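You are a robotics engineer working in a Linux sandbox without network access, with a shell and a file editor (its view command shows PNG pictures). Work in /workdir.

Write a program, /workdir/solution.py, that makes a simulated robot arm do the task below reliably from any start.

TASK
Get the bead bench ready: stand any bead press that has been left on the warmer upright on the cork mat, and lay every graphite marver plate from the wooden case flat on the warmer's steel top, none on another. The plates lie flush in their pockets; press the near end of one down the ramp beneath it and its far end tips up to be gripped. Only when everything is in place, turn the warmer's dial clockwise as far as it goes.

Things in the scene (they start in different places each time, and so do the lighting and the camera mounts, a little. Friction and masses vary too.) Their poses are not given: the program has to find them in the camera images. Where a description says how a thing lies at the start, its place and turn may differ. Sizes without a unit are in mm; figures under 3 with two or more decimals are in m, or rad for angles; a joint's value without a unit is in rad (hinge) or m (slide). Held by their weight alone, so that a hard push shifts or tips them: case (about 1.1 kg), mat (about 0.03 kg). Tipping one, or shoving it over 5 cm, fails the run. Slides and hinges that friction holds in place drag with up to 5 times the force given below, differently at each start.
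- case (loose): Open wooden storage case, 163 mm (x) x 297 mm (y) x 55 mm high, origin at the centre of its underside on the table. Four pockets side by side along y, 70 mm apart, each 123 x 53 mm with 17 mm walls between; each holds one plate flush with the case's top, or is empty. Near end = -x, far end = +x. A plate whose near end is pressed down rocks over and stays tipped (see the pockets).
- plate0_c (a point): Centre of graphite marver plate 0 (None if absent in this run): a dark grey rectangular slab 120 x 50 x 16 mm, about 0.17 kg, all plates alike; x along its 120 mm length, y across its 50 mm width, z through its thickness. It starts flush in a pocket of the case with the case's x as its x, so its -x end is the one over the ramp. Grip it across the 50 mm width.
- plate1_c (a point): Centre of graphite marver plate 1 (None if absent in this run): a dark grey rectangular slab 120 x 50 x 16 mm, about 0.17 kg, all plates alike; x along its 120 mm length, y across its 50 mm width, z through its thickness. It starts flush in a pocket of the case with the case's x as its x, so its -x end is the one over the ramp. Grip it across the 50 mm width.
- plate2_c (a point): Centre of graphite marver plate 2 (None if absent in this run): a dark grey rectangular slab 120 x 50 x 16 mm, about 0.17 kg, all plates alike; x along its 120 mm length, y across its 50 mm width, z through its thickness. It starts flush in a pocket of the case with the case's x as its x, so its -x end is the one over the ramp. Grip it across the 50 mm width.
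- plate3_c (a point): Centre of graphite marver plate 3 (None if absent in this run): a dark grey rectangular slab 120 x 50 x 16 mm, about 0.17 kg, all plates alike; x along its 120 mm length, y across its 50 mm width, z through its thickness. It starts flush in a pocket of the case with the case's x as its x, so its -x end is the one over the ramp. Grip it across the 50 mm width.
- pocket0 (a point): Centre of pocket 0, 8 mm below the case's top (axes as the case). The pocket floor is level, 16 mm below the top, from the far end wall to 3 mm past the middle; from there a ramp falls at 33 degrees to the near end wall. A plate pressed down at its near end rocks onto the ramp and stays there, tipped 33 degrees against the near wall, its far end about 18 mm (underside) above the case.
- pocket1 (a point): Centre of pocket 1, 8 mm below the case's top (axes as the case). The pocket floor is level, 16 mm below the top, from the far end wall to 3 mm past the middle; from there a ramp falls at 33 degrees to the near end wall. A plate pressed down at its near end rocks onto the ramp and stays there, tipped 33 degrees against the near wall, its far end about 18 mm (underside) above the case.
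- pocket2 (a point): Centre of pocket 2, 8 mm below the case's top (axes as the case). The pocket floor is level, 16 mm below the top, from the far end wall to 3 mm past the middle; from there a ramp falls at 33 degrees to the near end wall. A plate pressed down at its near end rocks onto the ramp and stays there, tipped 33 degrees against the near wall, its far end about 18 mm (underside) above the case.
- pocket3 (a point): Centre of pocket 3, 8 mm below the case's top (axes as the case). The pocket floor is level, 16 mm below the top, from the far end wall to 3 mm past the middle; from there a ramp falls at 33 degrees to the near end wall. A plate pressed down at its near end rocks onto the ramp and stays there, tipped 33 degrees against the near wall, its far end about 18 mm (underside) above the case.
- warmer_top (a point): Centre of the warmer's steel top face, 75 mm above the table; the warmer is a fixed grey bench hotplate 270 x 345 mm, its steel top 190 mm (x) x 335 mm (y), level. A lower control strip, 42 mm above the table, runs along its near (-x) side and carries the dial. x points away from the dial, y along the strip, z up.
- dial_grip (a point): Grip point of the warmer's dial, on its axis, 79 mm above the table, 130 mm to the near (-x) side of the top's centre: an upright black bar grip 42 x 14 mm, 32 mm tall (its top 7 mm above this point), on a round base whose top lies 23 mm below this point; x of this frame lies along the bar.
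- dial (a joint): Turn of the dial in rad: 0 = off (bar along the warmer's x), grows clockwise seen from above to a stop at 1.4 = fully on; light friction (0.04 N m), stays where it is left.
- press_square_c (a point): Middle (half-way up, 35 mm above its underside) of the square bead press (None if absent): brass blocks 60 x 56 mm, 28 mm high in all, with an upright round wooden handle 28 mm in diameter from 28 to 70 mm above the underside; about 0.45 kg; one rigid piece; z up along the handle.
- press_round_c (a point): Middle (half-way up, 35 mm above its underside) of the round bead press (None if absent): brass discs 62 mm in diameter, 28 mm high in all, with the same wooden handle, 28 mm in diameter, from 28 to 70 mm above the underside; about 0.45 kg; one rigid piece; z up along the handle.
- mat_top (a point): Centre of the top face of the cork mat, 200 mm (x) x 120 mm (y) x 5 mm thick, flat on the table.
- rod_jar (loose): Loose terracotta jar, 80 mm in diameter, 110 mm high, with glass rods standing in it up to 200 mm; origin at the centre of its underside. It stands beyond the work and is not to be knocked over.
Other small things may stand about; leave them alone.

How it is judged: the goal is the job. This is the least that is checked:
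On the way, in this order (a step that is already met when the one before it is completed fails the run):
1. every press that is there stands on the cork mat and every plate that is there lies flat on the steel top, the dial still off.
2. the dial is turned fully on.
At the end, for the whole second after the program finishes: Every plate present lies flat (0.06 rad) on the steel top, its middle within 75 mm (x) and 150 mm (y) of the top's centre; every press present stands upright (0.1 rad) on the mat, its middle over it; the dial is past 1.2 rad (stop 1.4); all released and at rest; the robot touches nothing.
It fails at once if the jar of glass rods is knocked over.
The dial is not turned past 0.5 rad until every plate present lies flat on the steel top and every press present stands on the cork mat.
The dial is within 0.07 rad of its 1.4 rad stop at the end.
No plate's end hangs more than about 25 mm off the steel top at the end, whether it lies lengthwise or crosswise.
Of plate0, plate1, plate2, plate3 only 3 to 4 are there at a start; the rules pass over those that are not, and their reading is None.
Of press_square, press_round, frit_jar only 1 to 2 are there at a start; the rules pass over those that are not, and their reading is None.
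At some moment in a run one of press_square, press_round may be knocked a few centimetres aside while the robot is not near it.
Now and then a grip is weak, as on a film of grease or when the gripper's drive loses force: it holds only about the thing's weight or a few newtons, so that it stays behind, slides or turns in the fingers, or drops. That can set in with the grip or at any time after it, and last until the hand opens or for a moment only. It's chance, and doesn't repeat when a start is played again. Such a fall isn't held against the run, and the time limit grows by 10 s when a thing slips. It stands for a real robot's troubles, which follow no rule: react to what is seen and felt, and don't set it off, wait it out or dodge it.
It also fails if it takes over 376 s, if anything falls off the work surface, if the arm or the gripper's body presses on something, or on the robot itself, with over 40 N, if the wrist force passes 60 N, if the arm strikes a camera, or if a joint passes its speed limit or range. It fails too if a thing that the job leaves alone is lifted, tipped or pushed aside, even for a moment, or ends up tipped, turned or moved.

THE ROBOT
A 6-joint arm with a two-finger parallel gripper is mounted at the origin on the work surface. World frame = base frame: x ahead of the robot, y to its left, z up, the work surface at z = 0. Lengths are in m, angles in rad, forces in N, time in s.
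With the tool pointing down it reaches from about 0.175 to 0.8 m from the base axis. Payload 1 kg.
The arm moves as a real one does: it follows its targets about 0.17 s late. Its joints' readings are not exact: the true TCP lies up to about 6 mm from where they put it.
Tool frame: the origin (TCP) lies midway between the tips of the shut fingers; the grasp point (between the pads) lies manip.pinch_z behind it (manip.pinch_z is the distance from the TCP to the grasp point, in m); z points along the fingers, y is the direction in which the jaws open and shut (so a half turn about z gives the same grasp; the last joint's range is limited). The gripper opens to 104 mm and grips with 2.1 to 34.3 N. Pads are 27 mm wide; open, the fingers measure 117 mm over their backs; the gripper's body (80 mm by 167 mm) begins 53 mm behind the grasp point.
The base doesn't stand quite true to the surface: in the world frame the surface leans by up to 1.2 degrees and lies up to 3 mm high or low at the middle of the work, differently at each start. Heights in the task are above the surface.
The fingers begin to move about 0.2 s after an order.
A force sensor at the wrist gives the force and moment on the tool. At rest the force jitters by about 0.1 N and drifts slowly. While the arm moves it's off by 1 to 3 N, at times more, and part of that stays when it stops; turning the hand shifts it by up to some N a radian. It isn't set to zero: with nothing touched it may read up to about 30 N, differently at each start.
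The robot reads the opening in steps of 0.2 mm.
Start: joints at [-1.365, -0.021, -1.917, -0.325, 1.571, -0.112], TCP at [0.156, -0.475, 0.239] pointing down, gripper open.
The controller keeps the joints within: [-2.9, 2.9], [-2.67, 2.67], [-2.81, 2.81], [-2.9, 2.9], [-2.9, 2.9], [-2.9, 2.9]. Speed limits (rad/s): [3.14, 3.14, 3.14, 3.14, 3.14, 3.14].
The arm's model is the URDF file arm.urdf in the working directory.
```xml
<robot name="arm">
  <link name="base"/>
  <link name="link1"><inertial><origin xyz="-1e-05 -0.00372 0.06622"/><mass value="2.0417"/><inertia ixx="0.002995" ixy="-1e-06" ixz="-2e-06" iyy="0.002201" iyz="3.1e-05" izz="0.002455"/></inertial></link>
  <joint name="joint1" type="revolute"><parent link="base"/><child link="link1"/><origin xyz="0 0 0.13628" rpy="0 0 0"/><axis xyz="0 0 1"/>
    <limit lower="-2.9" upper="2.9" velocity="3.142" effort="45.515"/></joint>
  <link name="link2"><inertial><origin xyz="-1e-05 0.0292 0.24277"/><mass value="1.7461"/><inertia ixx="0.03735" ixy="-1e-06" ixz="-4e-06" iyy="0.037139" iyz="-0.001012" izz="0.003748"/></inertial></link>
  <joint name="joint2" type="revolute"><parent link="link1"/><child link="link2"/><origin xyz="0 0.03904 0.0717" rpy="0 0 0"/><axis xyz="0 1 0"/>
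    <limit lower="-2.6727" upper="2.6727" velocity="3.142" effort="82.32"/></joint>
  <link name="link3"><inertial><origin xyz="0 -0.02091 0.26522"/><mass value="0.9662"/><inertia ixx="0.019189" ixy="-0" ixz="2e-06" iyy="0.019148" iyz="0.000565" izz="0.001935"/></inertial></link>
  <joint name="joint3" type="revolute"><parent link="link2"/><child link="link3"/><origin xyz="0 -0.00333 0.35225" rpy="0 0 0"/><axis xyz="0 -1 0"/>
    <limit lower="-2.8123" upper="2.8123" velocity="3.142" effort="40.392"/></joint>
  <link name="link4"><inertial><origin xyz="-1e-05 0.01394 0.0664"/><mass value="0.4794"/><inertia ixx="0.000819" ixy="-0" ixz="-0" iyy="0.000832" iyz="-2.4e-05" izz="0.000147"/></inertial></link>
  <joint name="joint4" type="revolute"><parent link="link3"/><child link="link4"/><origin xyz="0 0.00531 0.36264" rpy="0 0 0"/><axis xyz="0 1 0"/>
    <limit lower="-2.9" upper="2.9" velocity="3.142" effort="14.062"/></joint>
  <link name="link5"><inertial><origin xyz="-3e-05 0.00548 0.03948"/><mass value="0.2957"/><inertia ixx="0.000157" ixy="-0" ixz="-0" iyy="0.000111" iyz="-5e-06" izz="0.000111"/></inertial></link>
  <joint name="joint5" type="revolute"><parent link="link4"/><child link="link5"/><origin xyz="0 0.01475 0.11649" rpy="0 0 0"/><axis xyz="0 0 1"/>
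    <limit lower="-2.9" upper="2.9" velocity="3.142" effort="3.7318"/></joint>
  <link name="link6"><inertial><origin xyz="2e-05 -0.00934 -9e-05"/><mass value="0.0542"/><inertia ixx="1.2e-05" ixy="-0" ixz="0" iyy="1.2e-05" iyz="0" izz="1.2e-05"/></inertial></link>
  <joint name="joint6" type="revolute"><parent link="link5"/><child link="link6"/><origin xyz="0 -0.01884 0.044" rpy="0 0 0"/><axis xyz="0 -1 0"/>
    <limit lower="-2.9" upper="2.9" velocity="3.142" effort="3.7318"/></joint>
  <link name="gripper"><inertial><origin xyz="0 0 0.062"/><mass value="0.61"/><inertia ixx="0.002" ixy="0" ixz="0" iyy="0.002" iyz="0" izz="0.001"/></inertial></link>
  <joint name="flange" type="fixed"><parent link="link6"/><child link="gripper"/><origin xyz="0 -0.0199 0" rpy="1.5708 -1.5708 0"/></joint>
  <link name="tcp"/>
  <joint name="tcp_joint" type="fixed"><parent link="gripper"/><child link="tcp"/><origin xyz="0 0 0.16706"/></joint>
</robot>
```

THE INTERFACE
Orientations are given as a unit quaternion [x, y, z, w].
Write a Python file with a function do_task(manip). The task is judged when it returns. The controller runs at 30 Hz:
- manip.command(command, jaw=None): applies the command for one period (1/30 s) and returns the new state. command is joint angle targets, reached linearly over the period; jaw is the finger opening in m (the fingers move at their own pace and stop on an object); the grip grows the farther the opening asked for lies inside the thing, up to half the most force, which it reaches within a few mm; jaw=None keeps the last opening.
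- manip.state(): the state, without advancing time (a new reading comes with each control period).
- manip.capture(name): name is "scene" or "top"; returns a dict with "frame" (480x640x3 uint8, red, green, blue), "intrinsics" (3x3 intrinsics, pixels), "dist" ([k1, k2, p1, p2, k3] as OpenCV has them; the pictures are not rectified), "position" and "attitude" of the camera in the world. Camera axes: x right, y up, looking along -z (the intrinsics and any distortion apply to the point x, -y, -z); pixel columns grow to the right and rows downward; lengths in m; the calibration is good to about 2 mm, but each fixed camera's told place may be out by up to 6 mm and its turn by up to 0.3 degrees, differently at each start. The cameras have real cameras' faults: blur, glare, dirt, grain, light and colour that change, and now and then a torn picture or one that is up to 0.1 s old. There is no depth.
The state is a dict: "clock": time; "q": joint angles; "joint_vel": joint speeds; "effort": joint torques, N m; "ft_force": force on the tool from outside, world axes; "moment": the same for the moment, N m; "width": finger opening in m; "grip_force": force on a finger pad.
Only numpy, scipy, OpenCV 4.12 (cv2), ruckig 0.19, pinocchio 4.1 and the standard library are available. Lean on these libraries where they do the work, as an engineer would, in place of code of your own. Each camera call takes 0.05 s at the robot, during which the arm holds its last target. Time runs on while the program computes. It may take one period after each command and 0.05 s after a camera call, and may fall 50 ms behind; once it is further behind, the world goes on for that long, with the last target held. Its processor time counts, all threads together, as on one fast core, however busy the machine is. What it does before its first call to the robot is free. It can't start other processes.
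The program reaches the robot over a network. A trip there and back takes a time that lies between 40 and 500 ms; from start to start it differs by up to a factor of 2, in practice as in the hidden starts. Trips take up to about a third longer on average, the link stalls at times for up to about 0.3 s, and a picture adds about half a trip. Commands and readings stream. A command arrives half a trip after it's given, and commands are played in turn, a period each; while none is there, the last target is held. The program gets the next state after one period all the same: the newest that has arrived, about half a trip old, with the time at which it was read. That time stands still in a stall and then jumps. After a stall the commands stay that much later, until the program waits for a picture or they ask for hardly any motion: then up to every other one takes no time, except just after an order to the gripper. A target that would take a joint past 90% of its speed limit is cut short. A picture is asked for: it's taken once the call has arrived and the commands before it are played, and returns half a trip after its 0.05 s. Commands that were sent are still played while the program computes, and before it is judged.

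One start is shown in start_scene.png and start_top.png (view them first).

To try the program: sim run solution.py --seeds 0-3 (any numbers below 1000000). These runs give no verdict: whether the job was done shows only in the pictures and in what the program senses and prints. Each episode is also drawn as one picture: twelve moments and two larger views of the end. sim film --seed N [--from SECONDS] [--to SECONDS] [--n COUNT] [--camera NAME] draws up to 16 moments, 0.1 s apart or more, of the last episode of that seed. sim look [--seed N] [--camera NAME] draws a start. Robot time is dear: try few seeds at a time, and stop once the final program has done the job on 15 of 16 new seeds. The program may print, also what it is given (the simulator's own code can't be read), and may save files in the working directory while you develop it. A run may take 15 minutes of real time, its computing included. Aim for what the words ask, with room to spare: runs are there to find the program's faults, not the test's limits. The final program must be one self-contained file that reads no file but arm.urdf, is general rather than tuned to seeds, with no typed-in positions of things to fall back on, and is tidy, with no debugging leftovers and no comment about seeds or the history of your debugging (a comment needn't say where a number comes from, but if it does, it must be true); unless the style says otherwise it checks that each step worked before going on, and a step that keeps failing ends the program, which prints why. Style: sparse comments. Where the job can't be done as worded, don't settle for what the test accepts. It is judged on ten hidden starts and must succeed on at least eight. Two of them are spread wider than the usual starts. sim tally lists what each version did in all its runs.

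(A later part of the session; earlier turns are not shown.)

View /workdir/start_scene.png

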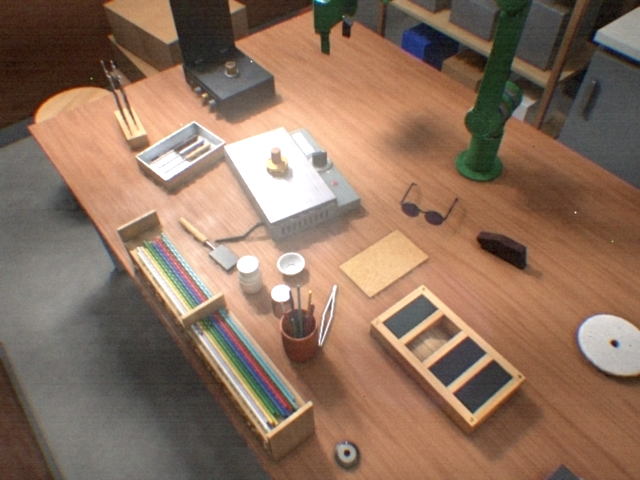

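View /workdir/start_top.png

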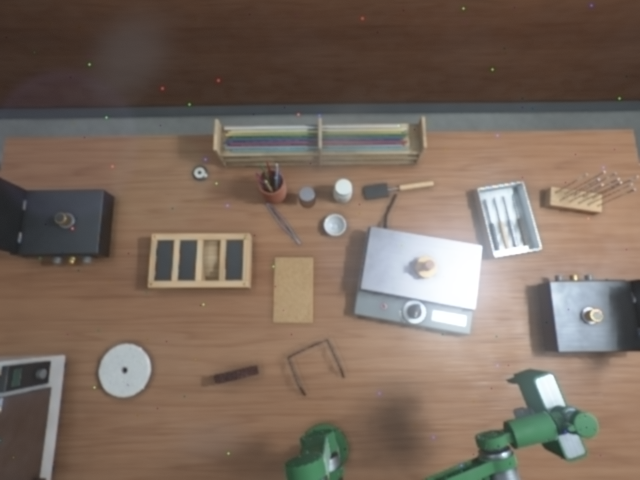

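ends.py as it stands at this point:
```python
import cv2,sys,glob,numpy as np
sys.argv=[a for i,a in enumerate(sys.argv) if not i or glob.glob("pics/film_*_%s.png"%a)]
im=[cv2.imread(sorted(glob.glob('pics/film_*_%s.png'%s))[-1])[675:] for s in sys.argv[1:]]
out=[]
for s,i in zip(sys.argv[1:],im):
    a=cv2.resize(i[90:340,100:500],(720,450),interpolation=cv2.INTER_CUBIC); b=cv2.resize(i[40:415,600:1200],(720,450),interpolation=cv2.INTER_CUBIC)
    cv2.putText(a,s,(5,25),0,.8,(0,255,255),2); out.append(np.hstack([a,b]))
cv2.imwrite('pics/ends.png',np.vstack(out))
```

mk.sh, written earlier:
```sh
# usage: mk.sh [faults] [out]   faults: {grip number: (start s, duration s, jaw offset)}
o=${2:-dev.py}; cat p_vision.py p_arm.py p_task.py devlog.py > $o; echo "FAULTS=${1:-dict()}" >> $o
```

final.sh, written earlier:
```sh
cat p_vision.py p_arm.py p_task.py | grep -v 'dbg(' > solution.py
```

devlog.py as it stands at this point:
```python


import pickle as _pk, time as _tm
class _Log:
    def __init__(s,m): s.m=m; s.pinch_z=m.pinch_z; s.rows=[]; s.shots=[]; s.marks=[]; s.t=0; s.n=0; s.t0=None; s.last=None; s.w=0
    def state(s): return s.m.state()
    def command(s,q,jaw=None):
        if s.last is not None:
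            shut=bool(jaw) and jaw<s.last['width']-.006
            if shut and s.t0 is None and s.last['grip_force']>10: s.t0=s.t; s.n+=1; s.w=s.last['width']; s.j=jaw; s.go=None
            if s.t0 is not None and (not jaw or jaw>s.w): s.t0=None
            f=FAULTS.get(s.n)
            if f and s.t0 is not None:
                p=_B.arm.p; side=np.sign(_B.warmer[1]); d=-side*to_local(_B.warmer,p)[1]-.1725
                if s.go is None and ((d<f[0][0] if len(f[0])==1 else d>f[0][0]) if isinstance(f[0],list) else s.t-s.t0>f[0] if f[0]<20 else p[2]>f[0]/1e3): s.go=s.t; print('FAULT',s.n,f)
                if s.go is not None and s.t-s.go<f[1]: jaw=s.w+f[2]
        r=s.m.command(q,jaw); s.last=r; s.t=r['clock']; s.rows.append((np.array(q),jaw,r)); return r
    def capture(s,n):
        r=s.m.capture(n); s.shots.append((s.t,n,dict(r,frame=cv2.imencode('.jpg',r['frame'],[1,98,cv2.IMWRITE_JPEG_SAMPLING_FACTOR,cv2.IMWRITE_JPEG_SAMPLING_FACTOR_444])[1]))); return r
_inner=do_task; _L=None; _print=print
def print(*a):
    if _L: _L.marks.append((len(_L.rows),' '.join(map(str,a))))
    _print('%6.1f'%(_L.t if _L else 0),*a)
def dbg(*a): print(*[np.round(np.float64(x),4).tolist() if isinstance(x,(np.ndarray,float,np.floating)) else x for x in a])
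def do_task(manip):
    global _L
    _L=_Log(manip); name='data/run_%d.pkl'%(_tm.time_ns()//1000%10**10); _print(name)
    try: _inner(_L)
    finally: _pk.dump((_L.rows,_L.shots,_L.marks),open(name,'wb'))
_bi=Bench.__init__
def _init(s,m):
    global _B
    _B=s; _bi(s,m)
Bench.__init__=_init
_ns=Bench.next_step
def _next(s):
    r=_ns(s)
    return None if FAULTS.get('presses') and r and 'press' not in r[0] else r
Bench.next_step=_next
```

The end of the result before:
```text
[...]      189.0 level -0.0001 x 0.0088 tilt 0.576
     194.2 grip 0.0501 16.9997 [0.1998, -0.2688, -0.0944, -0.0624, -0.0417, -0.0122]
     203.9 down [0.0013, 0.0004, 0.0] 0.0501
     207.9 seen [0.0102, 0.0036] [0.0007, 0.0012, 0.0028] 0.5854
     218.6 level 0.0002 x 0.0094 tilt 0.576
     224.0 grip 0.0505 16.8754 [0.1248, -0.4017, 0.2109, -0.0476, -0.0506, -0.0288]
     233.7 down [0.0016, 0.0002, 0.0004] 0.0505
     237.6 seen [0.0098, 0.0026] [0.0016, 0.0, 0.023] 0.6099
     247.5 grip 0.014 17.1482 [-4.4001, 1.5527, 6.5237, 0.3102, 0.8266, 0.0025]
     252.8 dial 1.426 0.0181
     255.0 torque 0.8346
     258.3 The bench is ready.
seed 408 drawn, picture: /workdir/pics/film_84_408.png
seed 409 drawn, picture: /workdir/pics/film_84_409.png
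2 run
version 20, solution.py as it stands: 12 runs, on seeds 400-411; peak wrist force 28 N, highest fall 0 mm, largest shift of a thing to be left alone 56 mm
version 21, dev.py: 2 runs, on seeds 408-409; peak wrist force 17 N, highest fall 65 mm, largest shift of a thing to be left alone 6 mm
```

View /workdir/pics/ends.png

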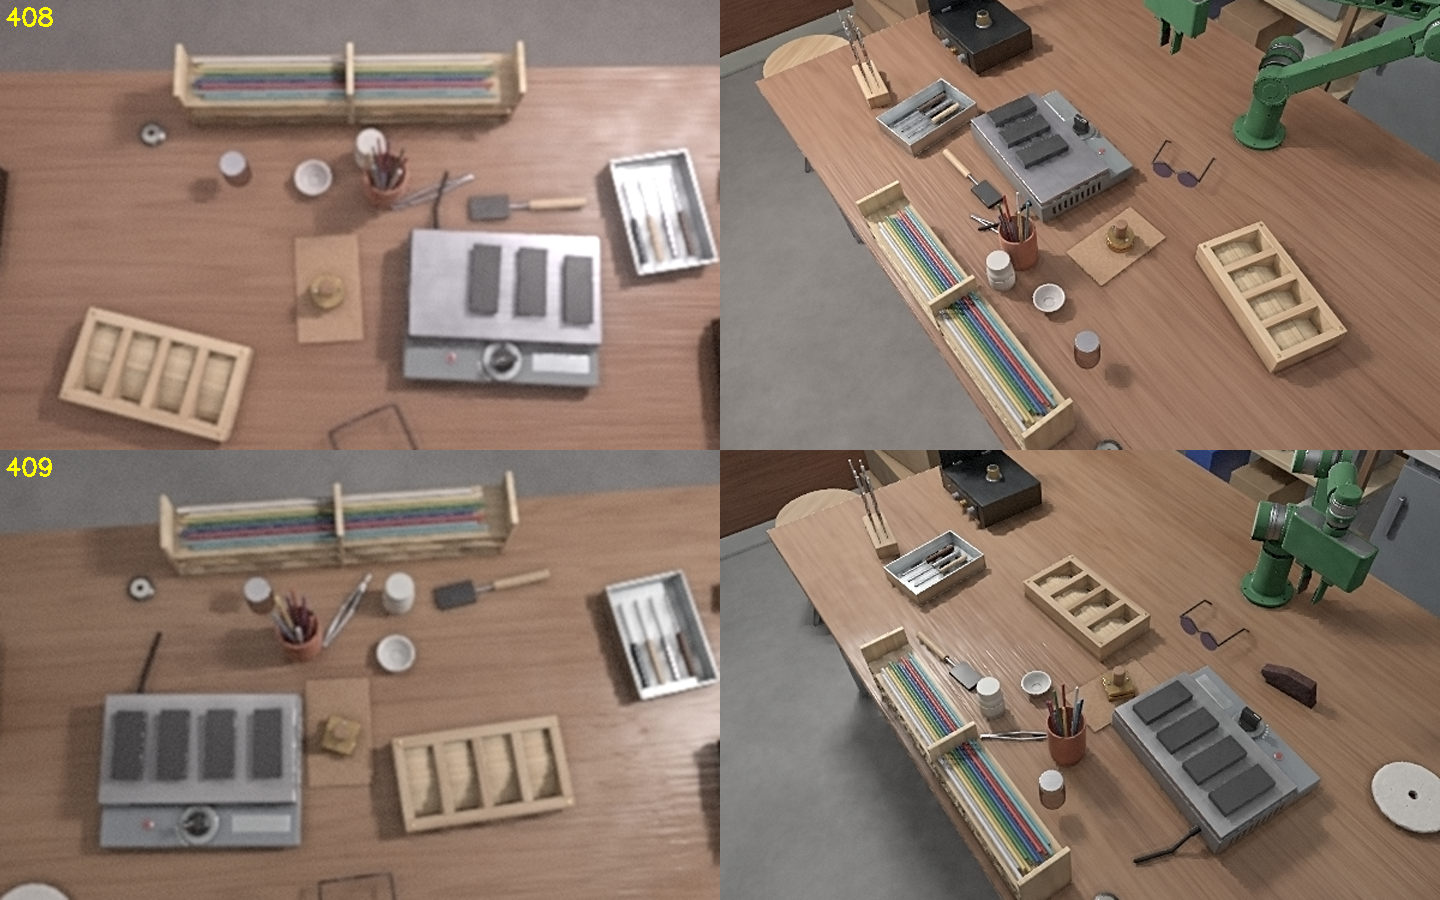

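```bash
cd /workdir && sed -i "s/    return None if FAULTS.get('presses')/    if len(s.laid)>=FAULTS.get('laid',9): return None\n    return None if FAULTS.get('presses')/" devlog.py && sh mk.sh '{2:(74,0.6,0.003),"laid":1}'; sim run dev.py --seeds 408 | grep -v -e align -e pockets -e ' peak ' -e ' warmer ' -e presses -e ' de '; sim tally | tail -1
```

```text
seed 408: ran (105.24 s, 3.79 s of it while the program computed)
  peaks (forces smoothed over 0.04 s; joint_speed as a share of its limit): {'wrist_N': 17.21, 'joint_speed': 0.5}
  printed:
    data/run_7565944398.pkl
       0.0 [0.371, 0.3387, -0.2303] [0.5174, -0.2794, -0.0631] [0.5265, 0.0392, 0.05] [0, 2, 3]
       9.3 handle top [0.0006, -0.0004, -0.0026]
      14.9 grip 0.0276 17.155 [0.2369, 0.4538, 0.1073, 0.1139, -0.0335, -0.0084]
      16.1 weight 3.5952
      23.3 press down [0.0011, -0.0, 0.0041] 0.0276
      37.1 level 0.0023 x -0.002 tilt 0.576
      41.3 recentre -2.5329 0.0118
      43.6 grip 0.0499 17.1136 [0.2666, -0.0029, -0.1474, -0.0271, -0.0365, -0.011]
      43.8 FAULT 2 (74, 0.6, 0.003)
      46.2 moving a plate: the plate was dropped
      55.5 handle top [0.0005, 0.0, -0.0013]
      61.2 grip 0.0276 17.1064 [-0.2083, -1.3111, 0.6599, -0.1695, 0.0311, -0.0035]
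      62.4 weight 3.8909
      67.9 press down [0.0009, -0.0, 0.0008] 0.0276
      81.1 level 0.0023 x -0.0031 tilt 0.576
      86.3 grip 0.0499 17.096 [0.3524, 0.1043, 0.1596, 0.0528, -0.0692, 0.0332]
      97.8 down [0.0008, -0.0014, -0.0064] 0.0499
     102.0 seen [0.008, 0.0011] [-0.0072, 0.0062, -0.0202] 0.7375
     102.0 The bench is ready.
seed 408 drawn, picture: /workdir/pics/film_85_408.png
1 run
version 22, dev.py: 1 runs, on seeds 408; peak wrist force 17 N, highest fall 2 mm, largest shift of a thing to be left alone 3 mm
```

```bash
cd /workdir && sh final.sh && grep -nP '^.{121,}|dbg|seed' solution.py; sim run solution.py --seeds 500-503 | grep -v drawn; python ends.py 500 501 502 503; sim tally | tail -1
```

View /workdir/pics/ends.png

```text
seed 500: ran (127.18 s, 4.04 s of it while the program computed)
  peaks (forces smoothed over 0.04 s; joint_speed as a share of its limit): {'wrist_N': 17.02, 'joint_speed': 0.48}
  printed:
    The bench is ready.
seed 501: ran (153.02 s, 4.27 s of it while the program computed)
  peaks (forces smoothed over 0.04 s; joint_speed as a share of its limit): {'wrist_N': 16.78, 'joint_speed': 0.46}
  printed:
    The bench is ready.
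seed 502: ran (217.15 s, 5.32 s of it while the program computed)
  peaks (forces smoothed over 0.04 s; joint_speed as a share of its limit): {'wrist_N': 15.27, 'joint_speed': 0.5}
  printed:
    moving a press: the press did not come up with the hand
    The bench is ready.
seed 503: ran (239.67 s, 6.14 s of it while the program computed)
  peaks (forces smoothed over 0.04 s; joint_speed as a share of its limit): {'wrist_N': 19.22, 'joint_speed': 0.47}
  printed:
    moving a press: the press did not come up with the hand
    moving a press: the press did not come up with the hand
    The bench is ready.
4 run
version 23, solution.py as it stands: 4 runs, on seeds 500-503; peak wrist force 19 N, highest fall 0 mm, largest shift of a thing to be left alone 4 mm
```

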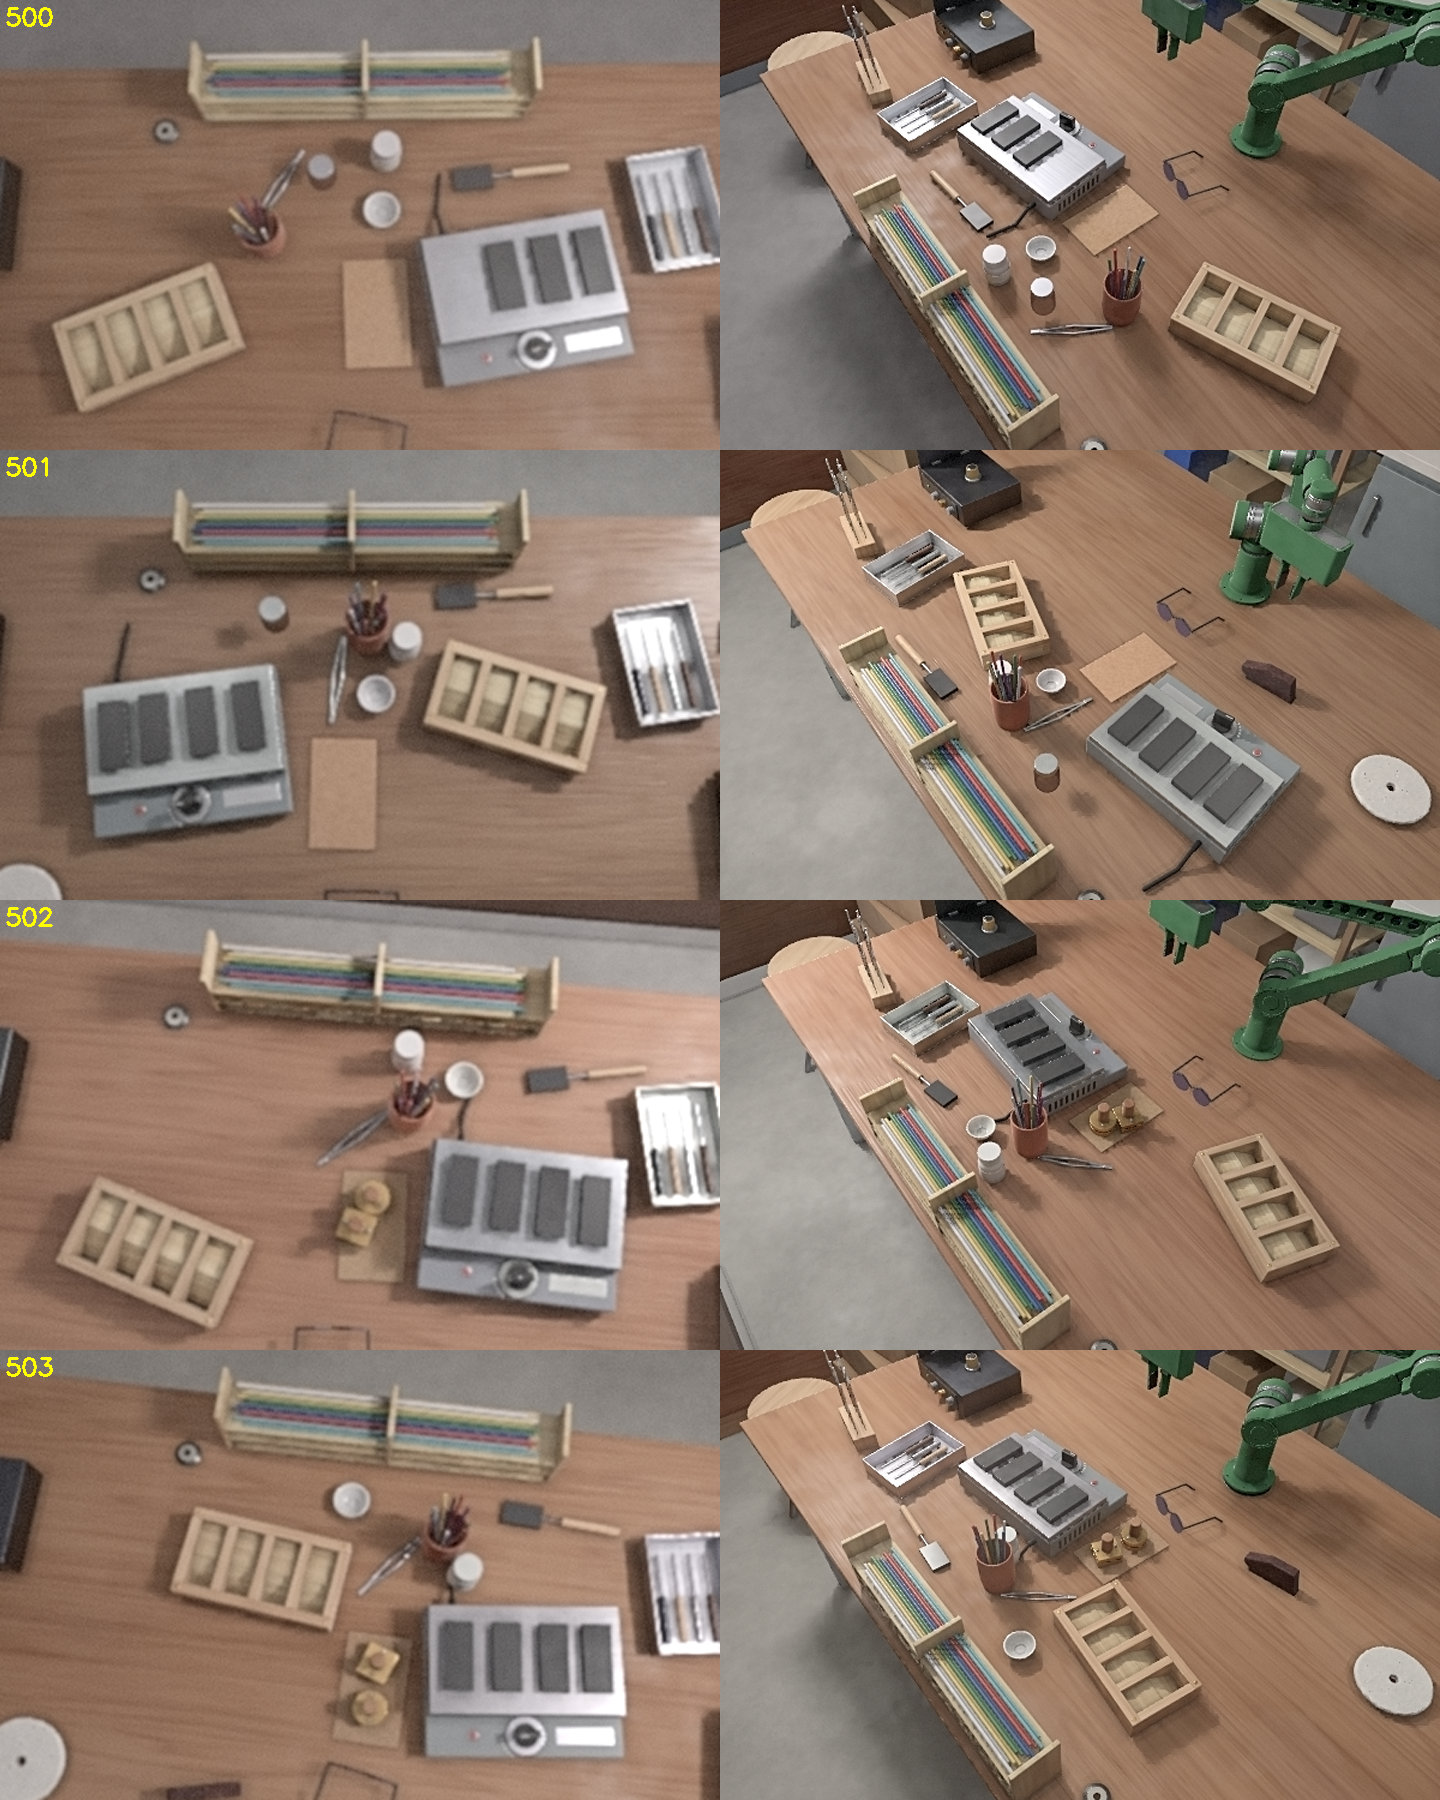

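```bash
cd /workdir && sh mk.sh '{"presses":1}'; sim run dev.py --seeds 503 | grep -e weight -e moving -e grip -e 'handle top' -e ready; python plot.py - 12 22
```

View /workdir/pics/plot.png

```text
       9.6 handle top [0.0005, -0.0003, 0.0032]
      15.3 grip 0.0276 17.1481 [-0.473, 0.178, 0.5718, -0.0097, 0.0641, 0.0019]
      16.4 weight 4.0178
      34.9 handle top [0.0004, -0.0003, 0.003]
      40.6 grip 0.0276 17.1492 [-0.2761, -0.1017, 0.5977, -0.0722, 0.0715, -0.0127]
      41.7 weight 4.6859
      59.9 handle top [0.0009, -0.0, 0.0037]
      65.6 grip 0.0276 17.1481 [-0.2707, -0.4702, 0.2689, -0.0581, 0.0158, 0.0002]
      66.8 weight 5.3322
      76.4 The bench is ready.
```

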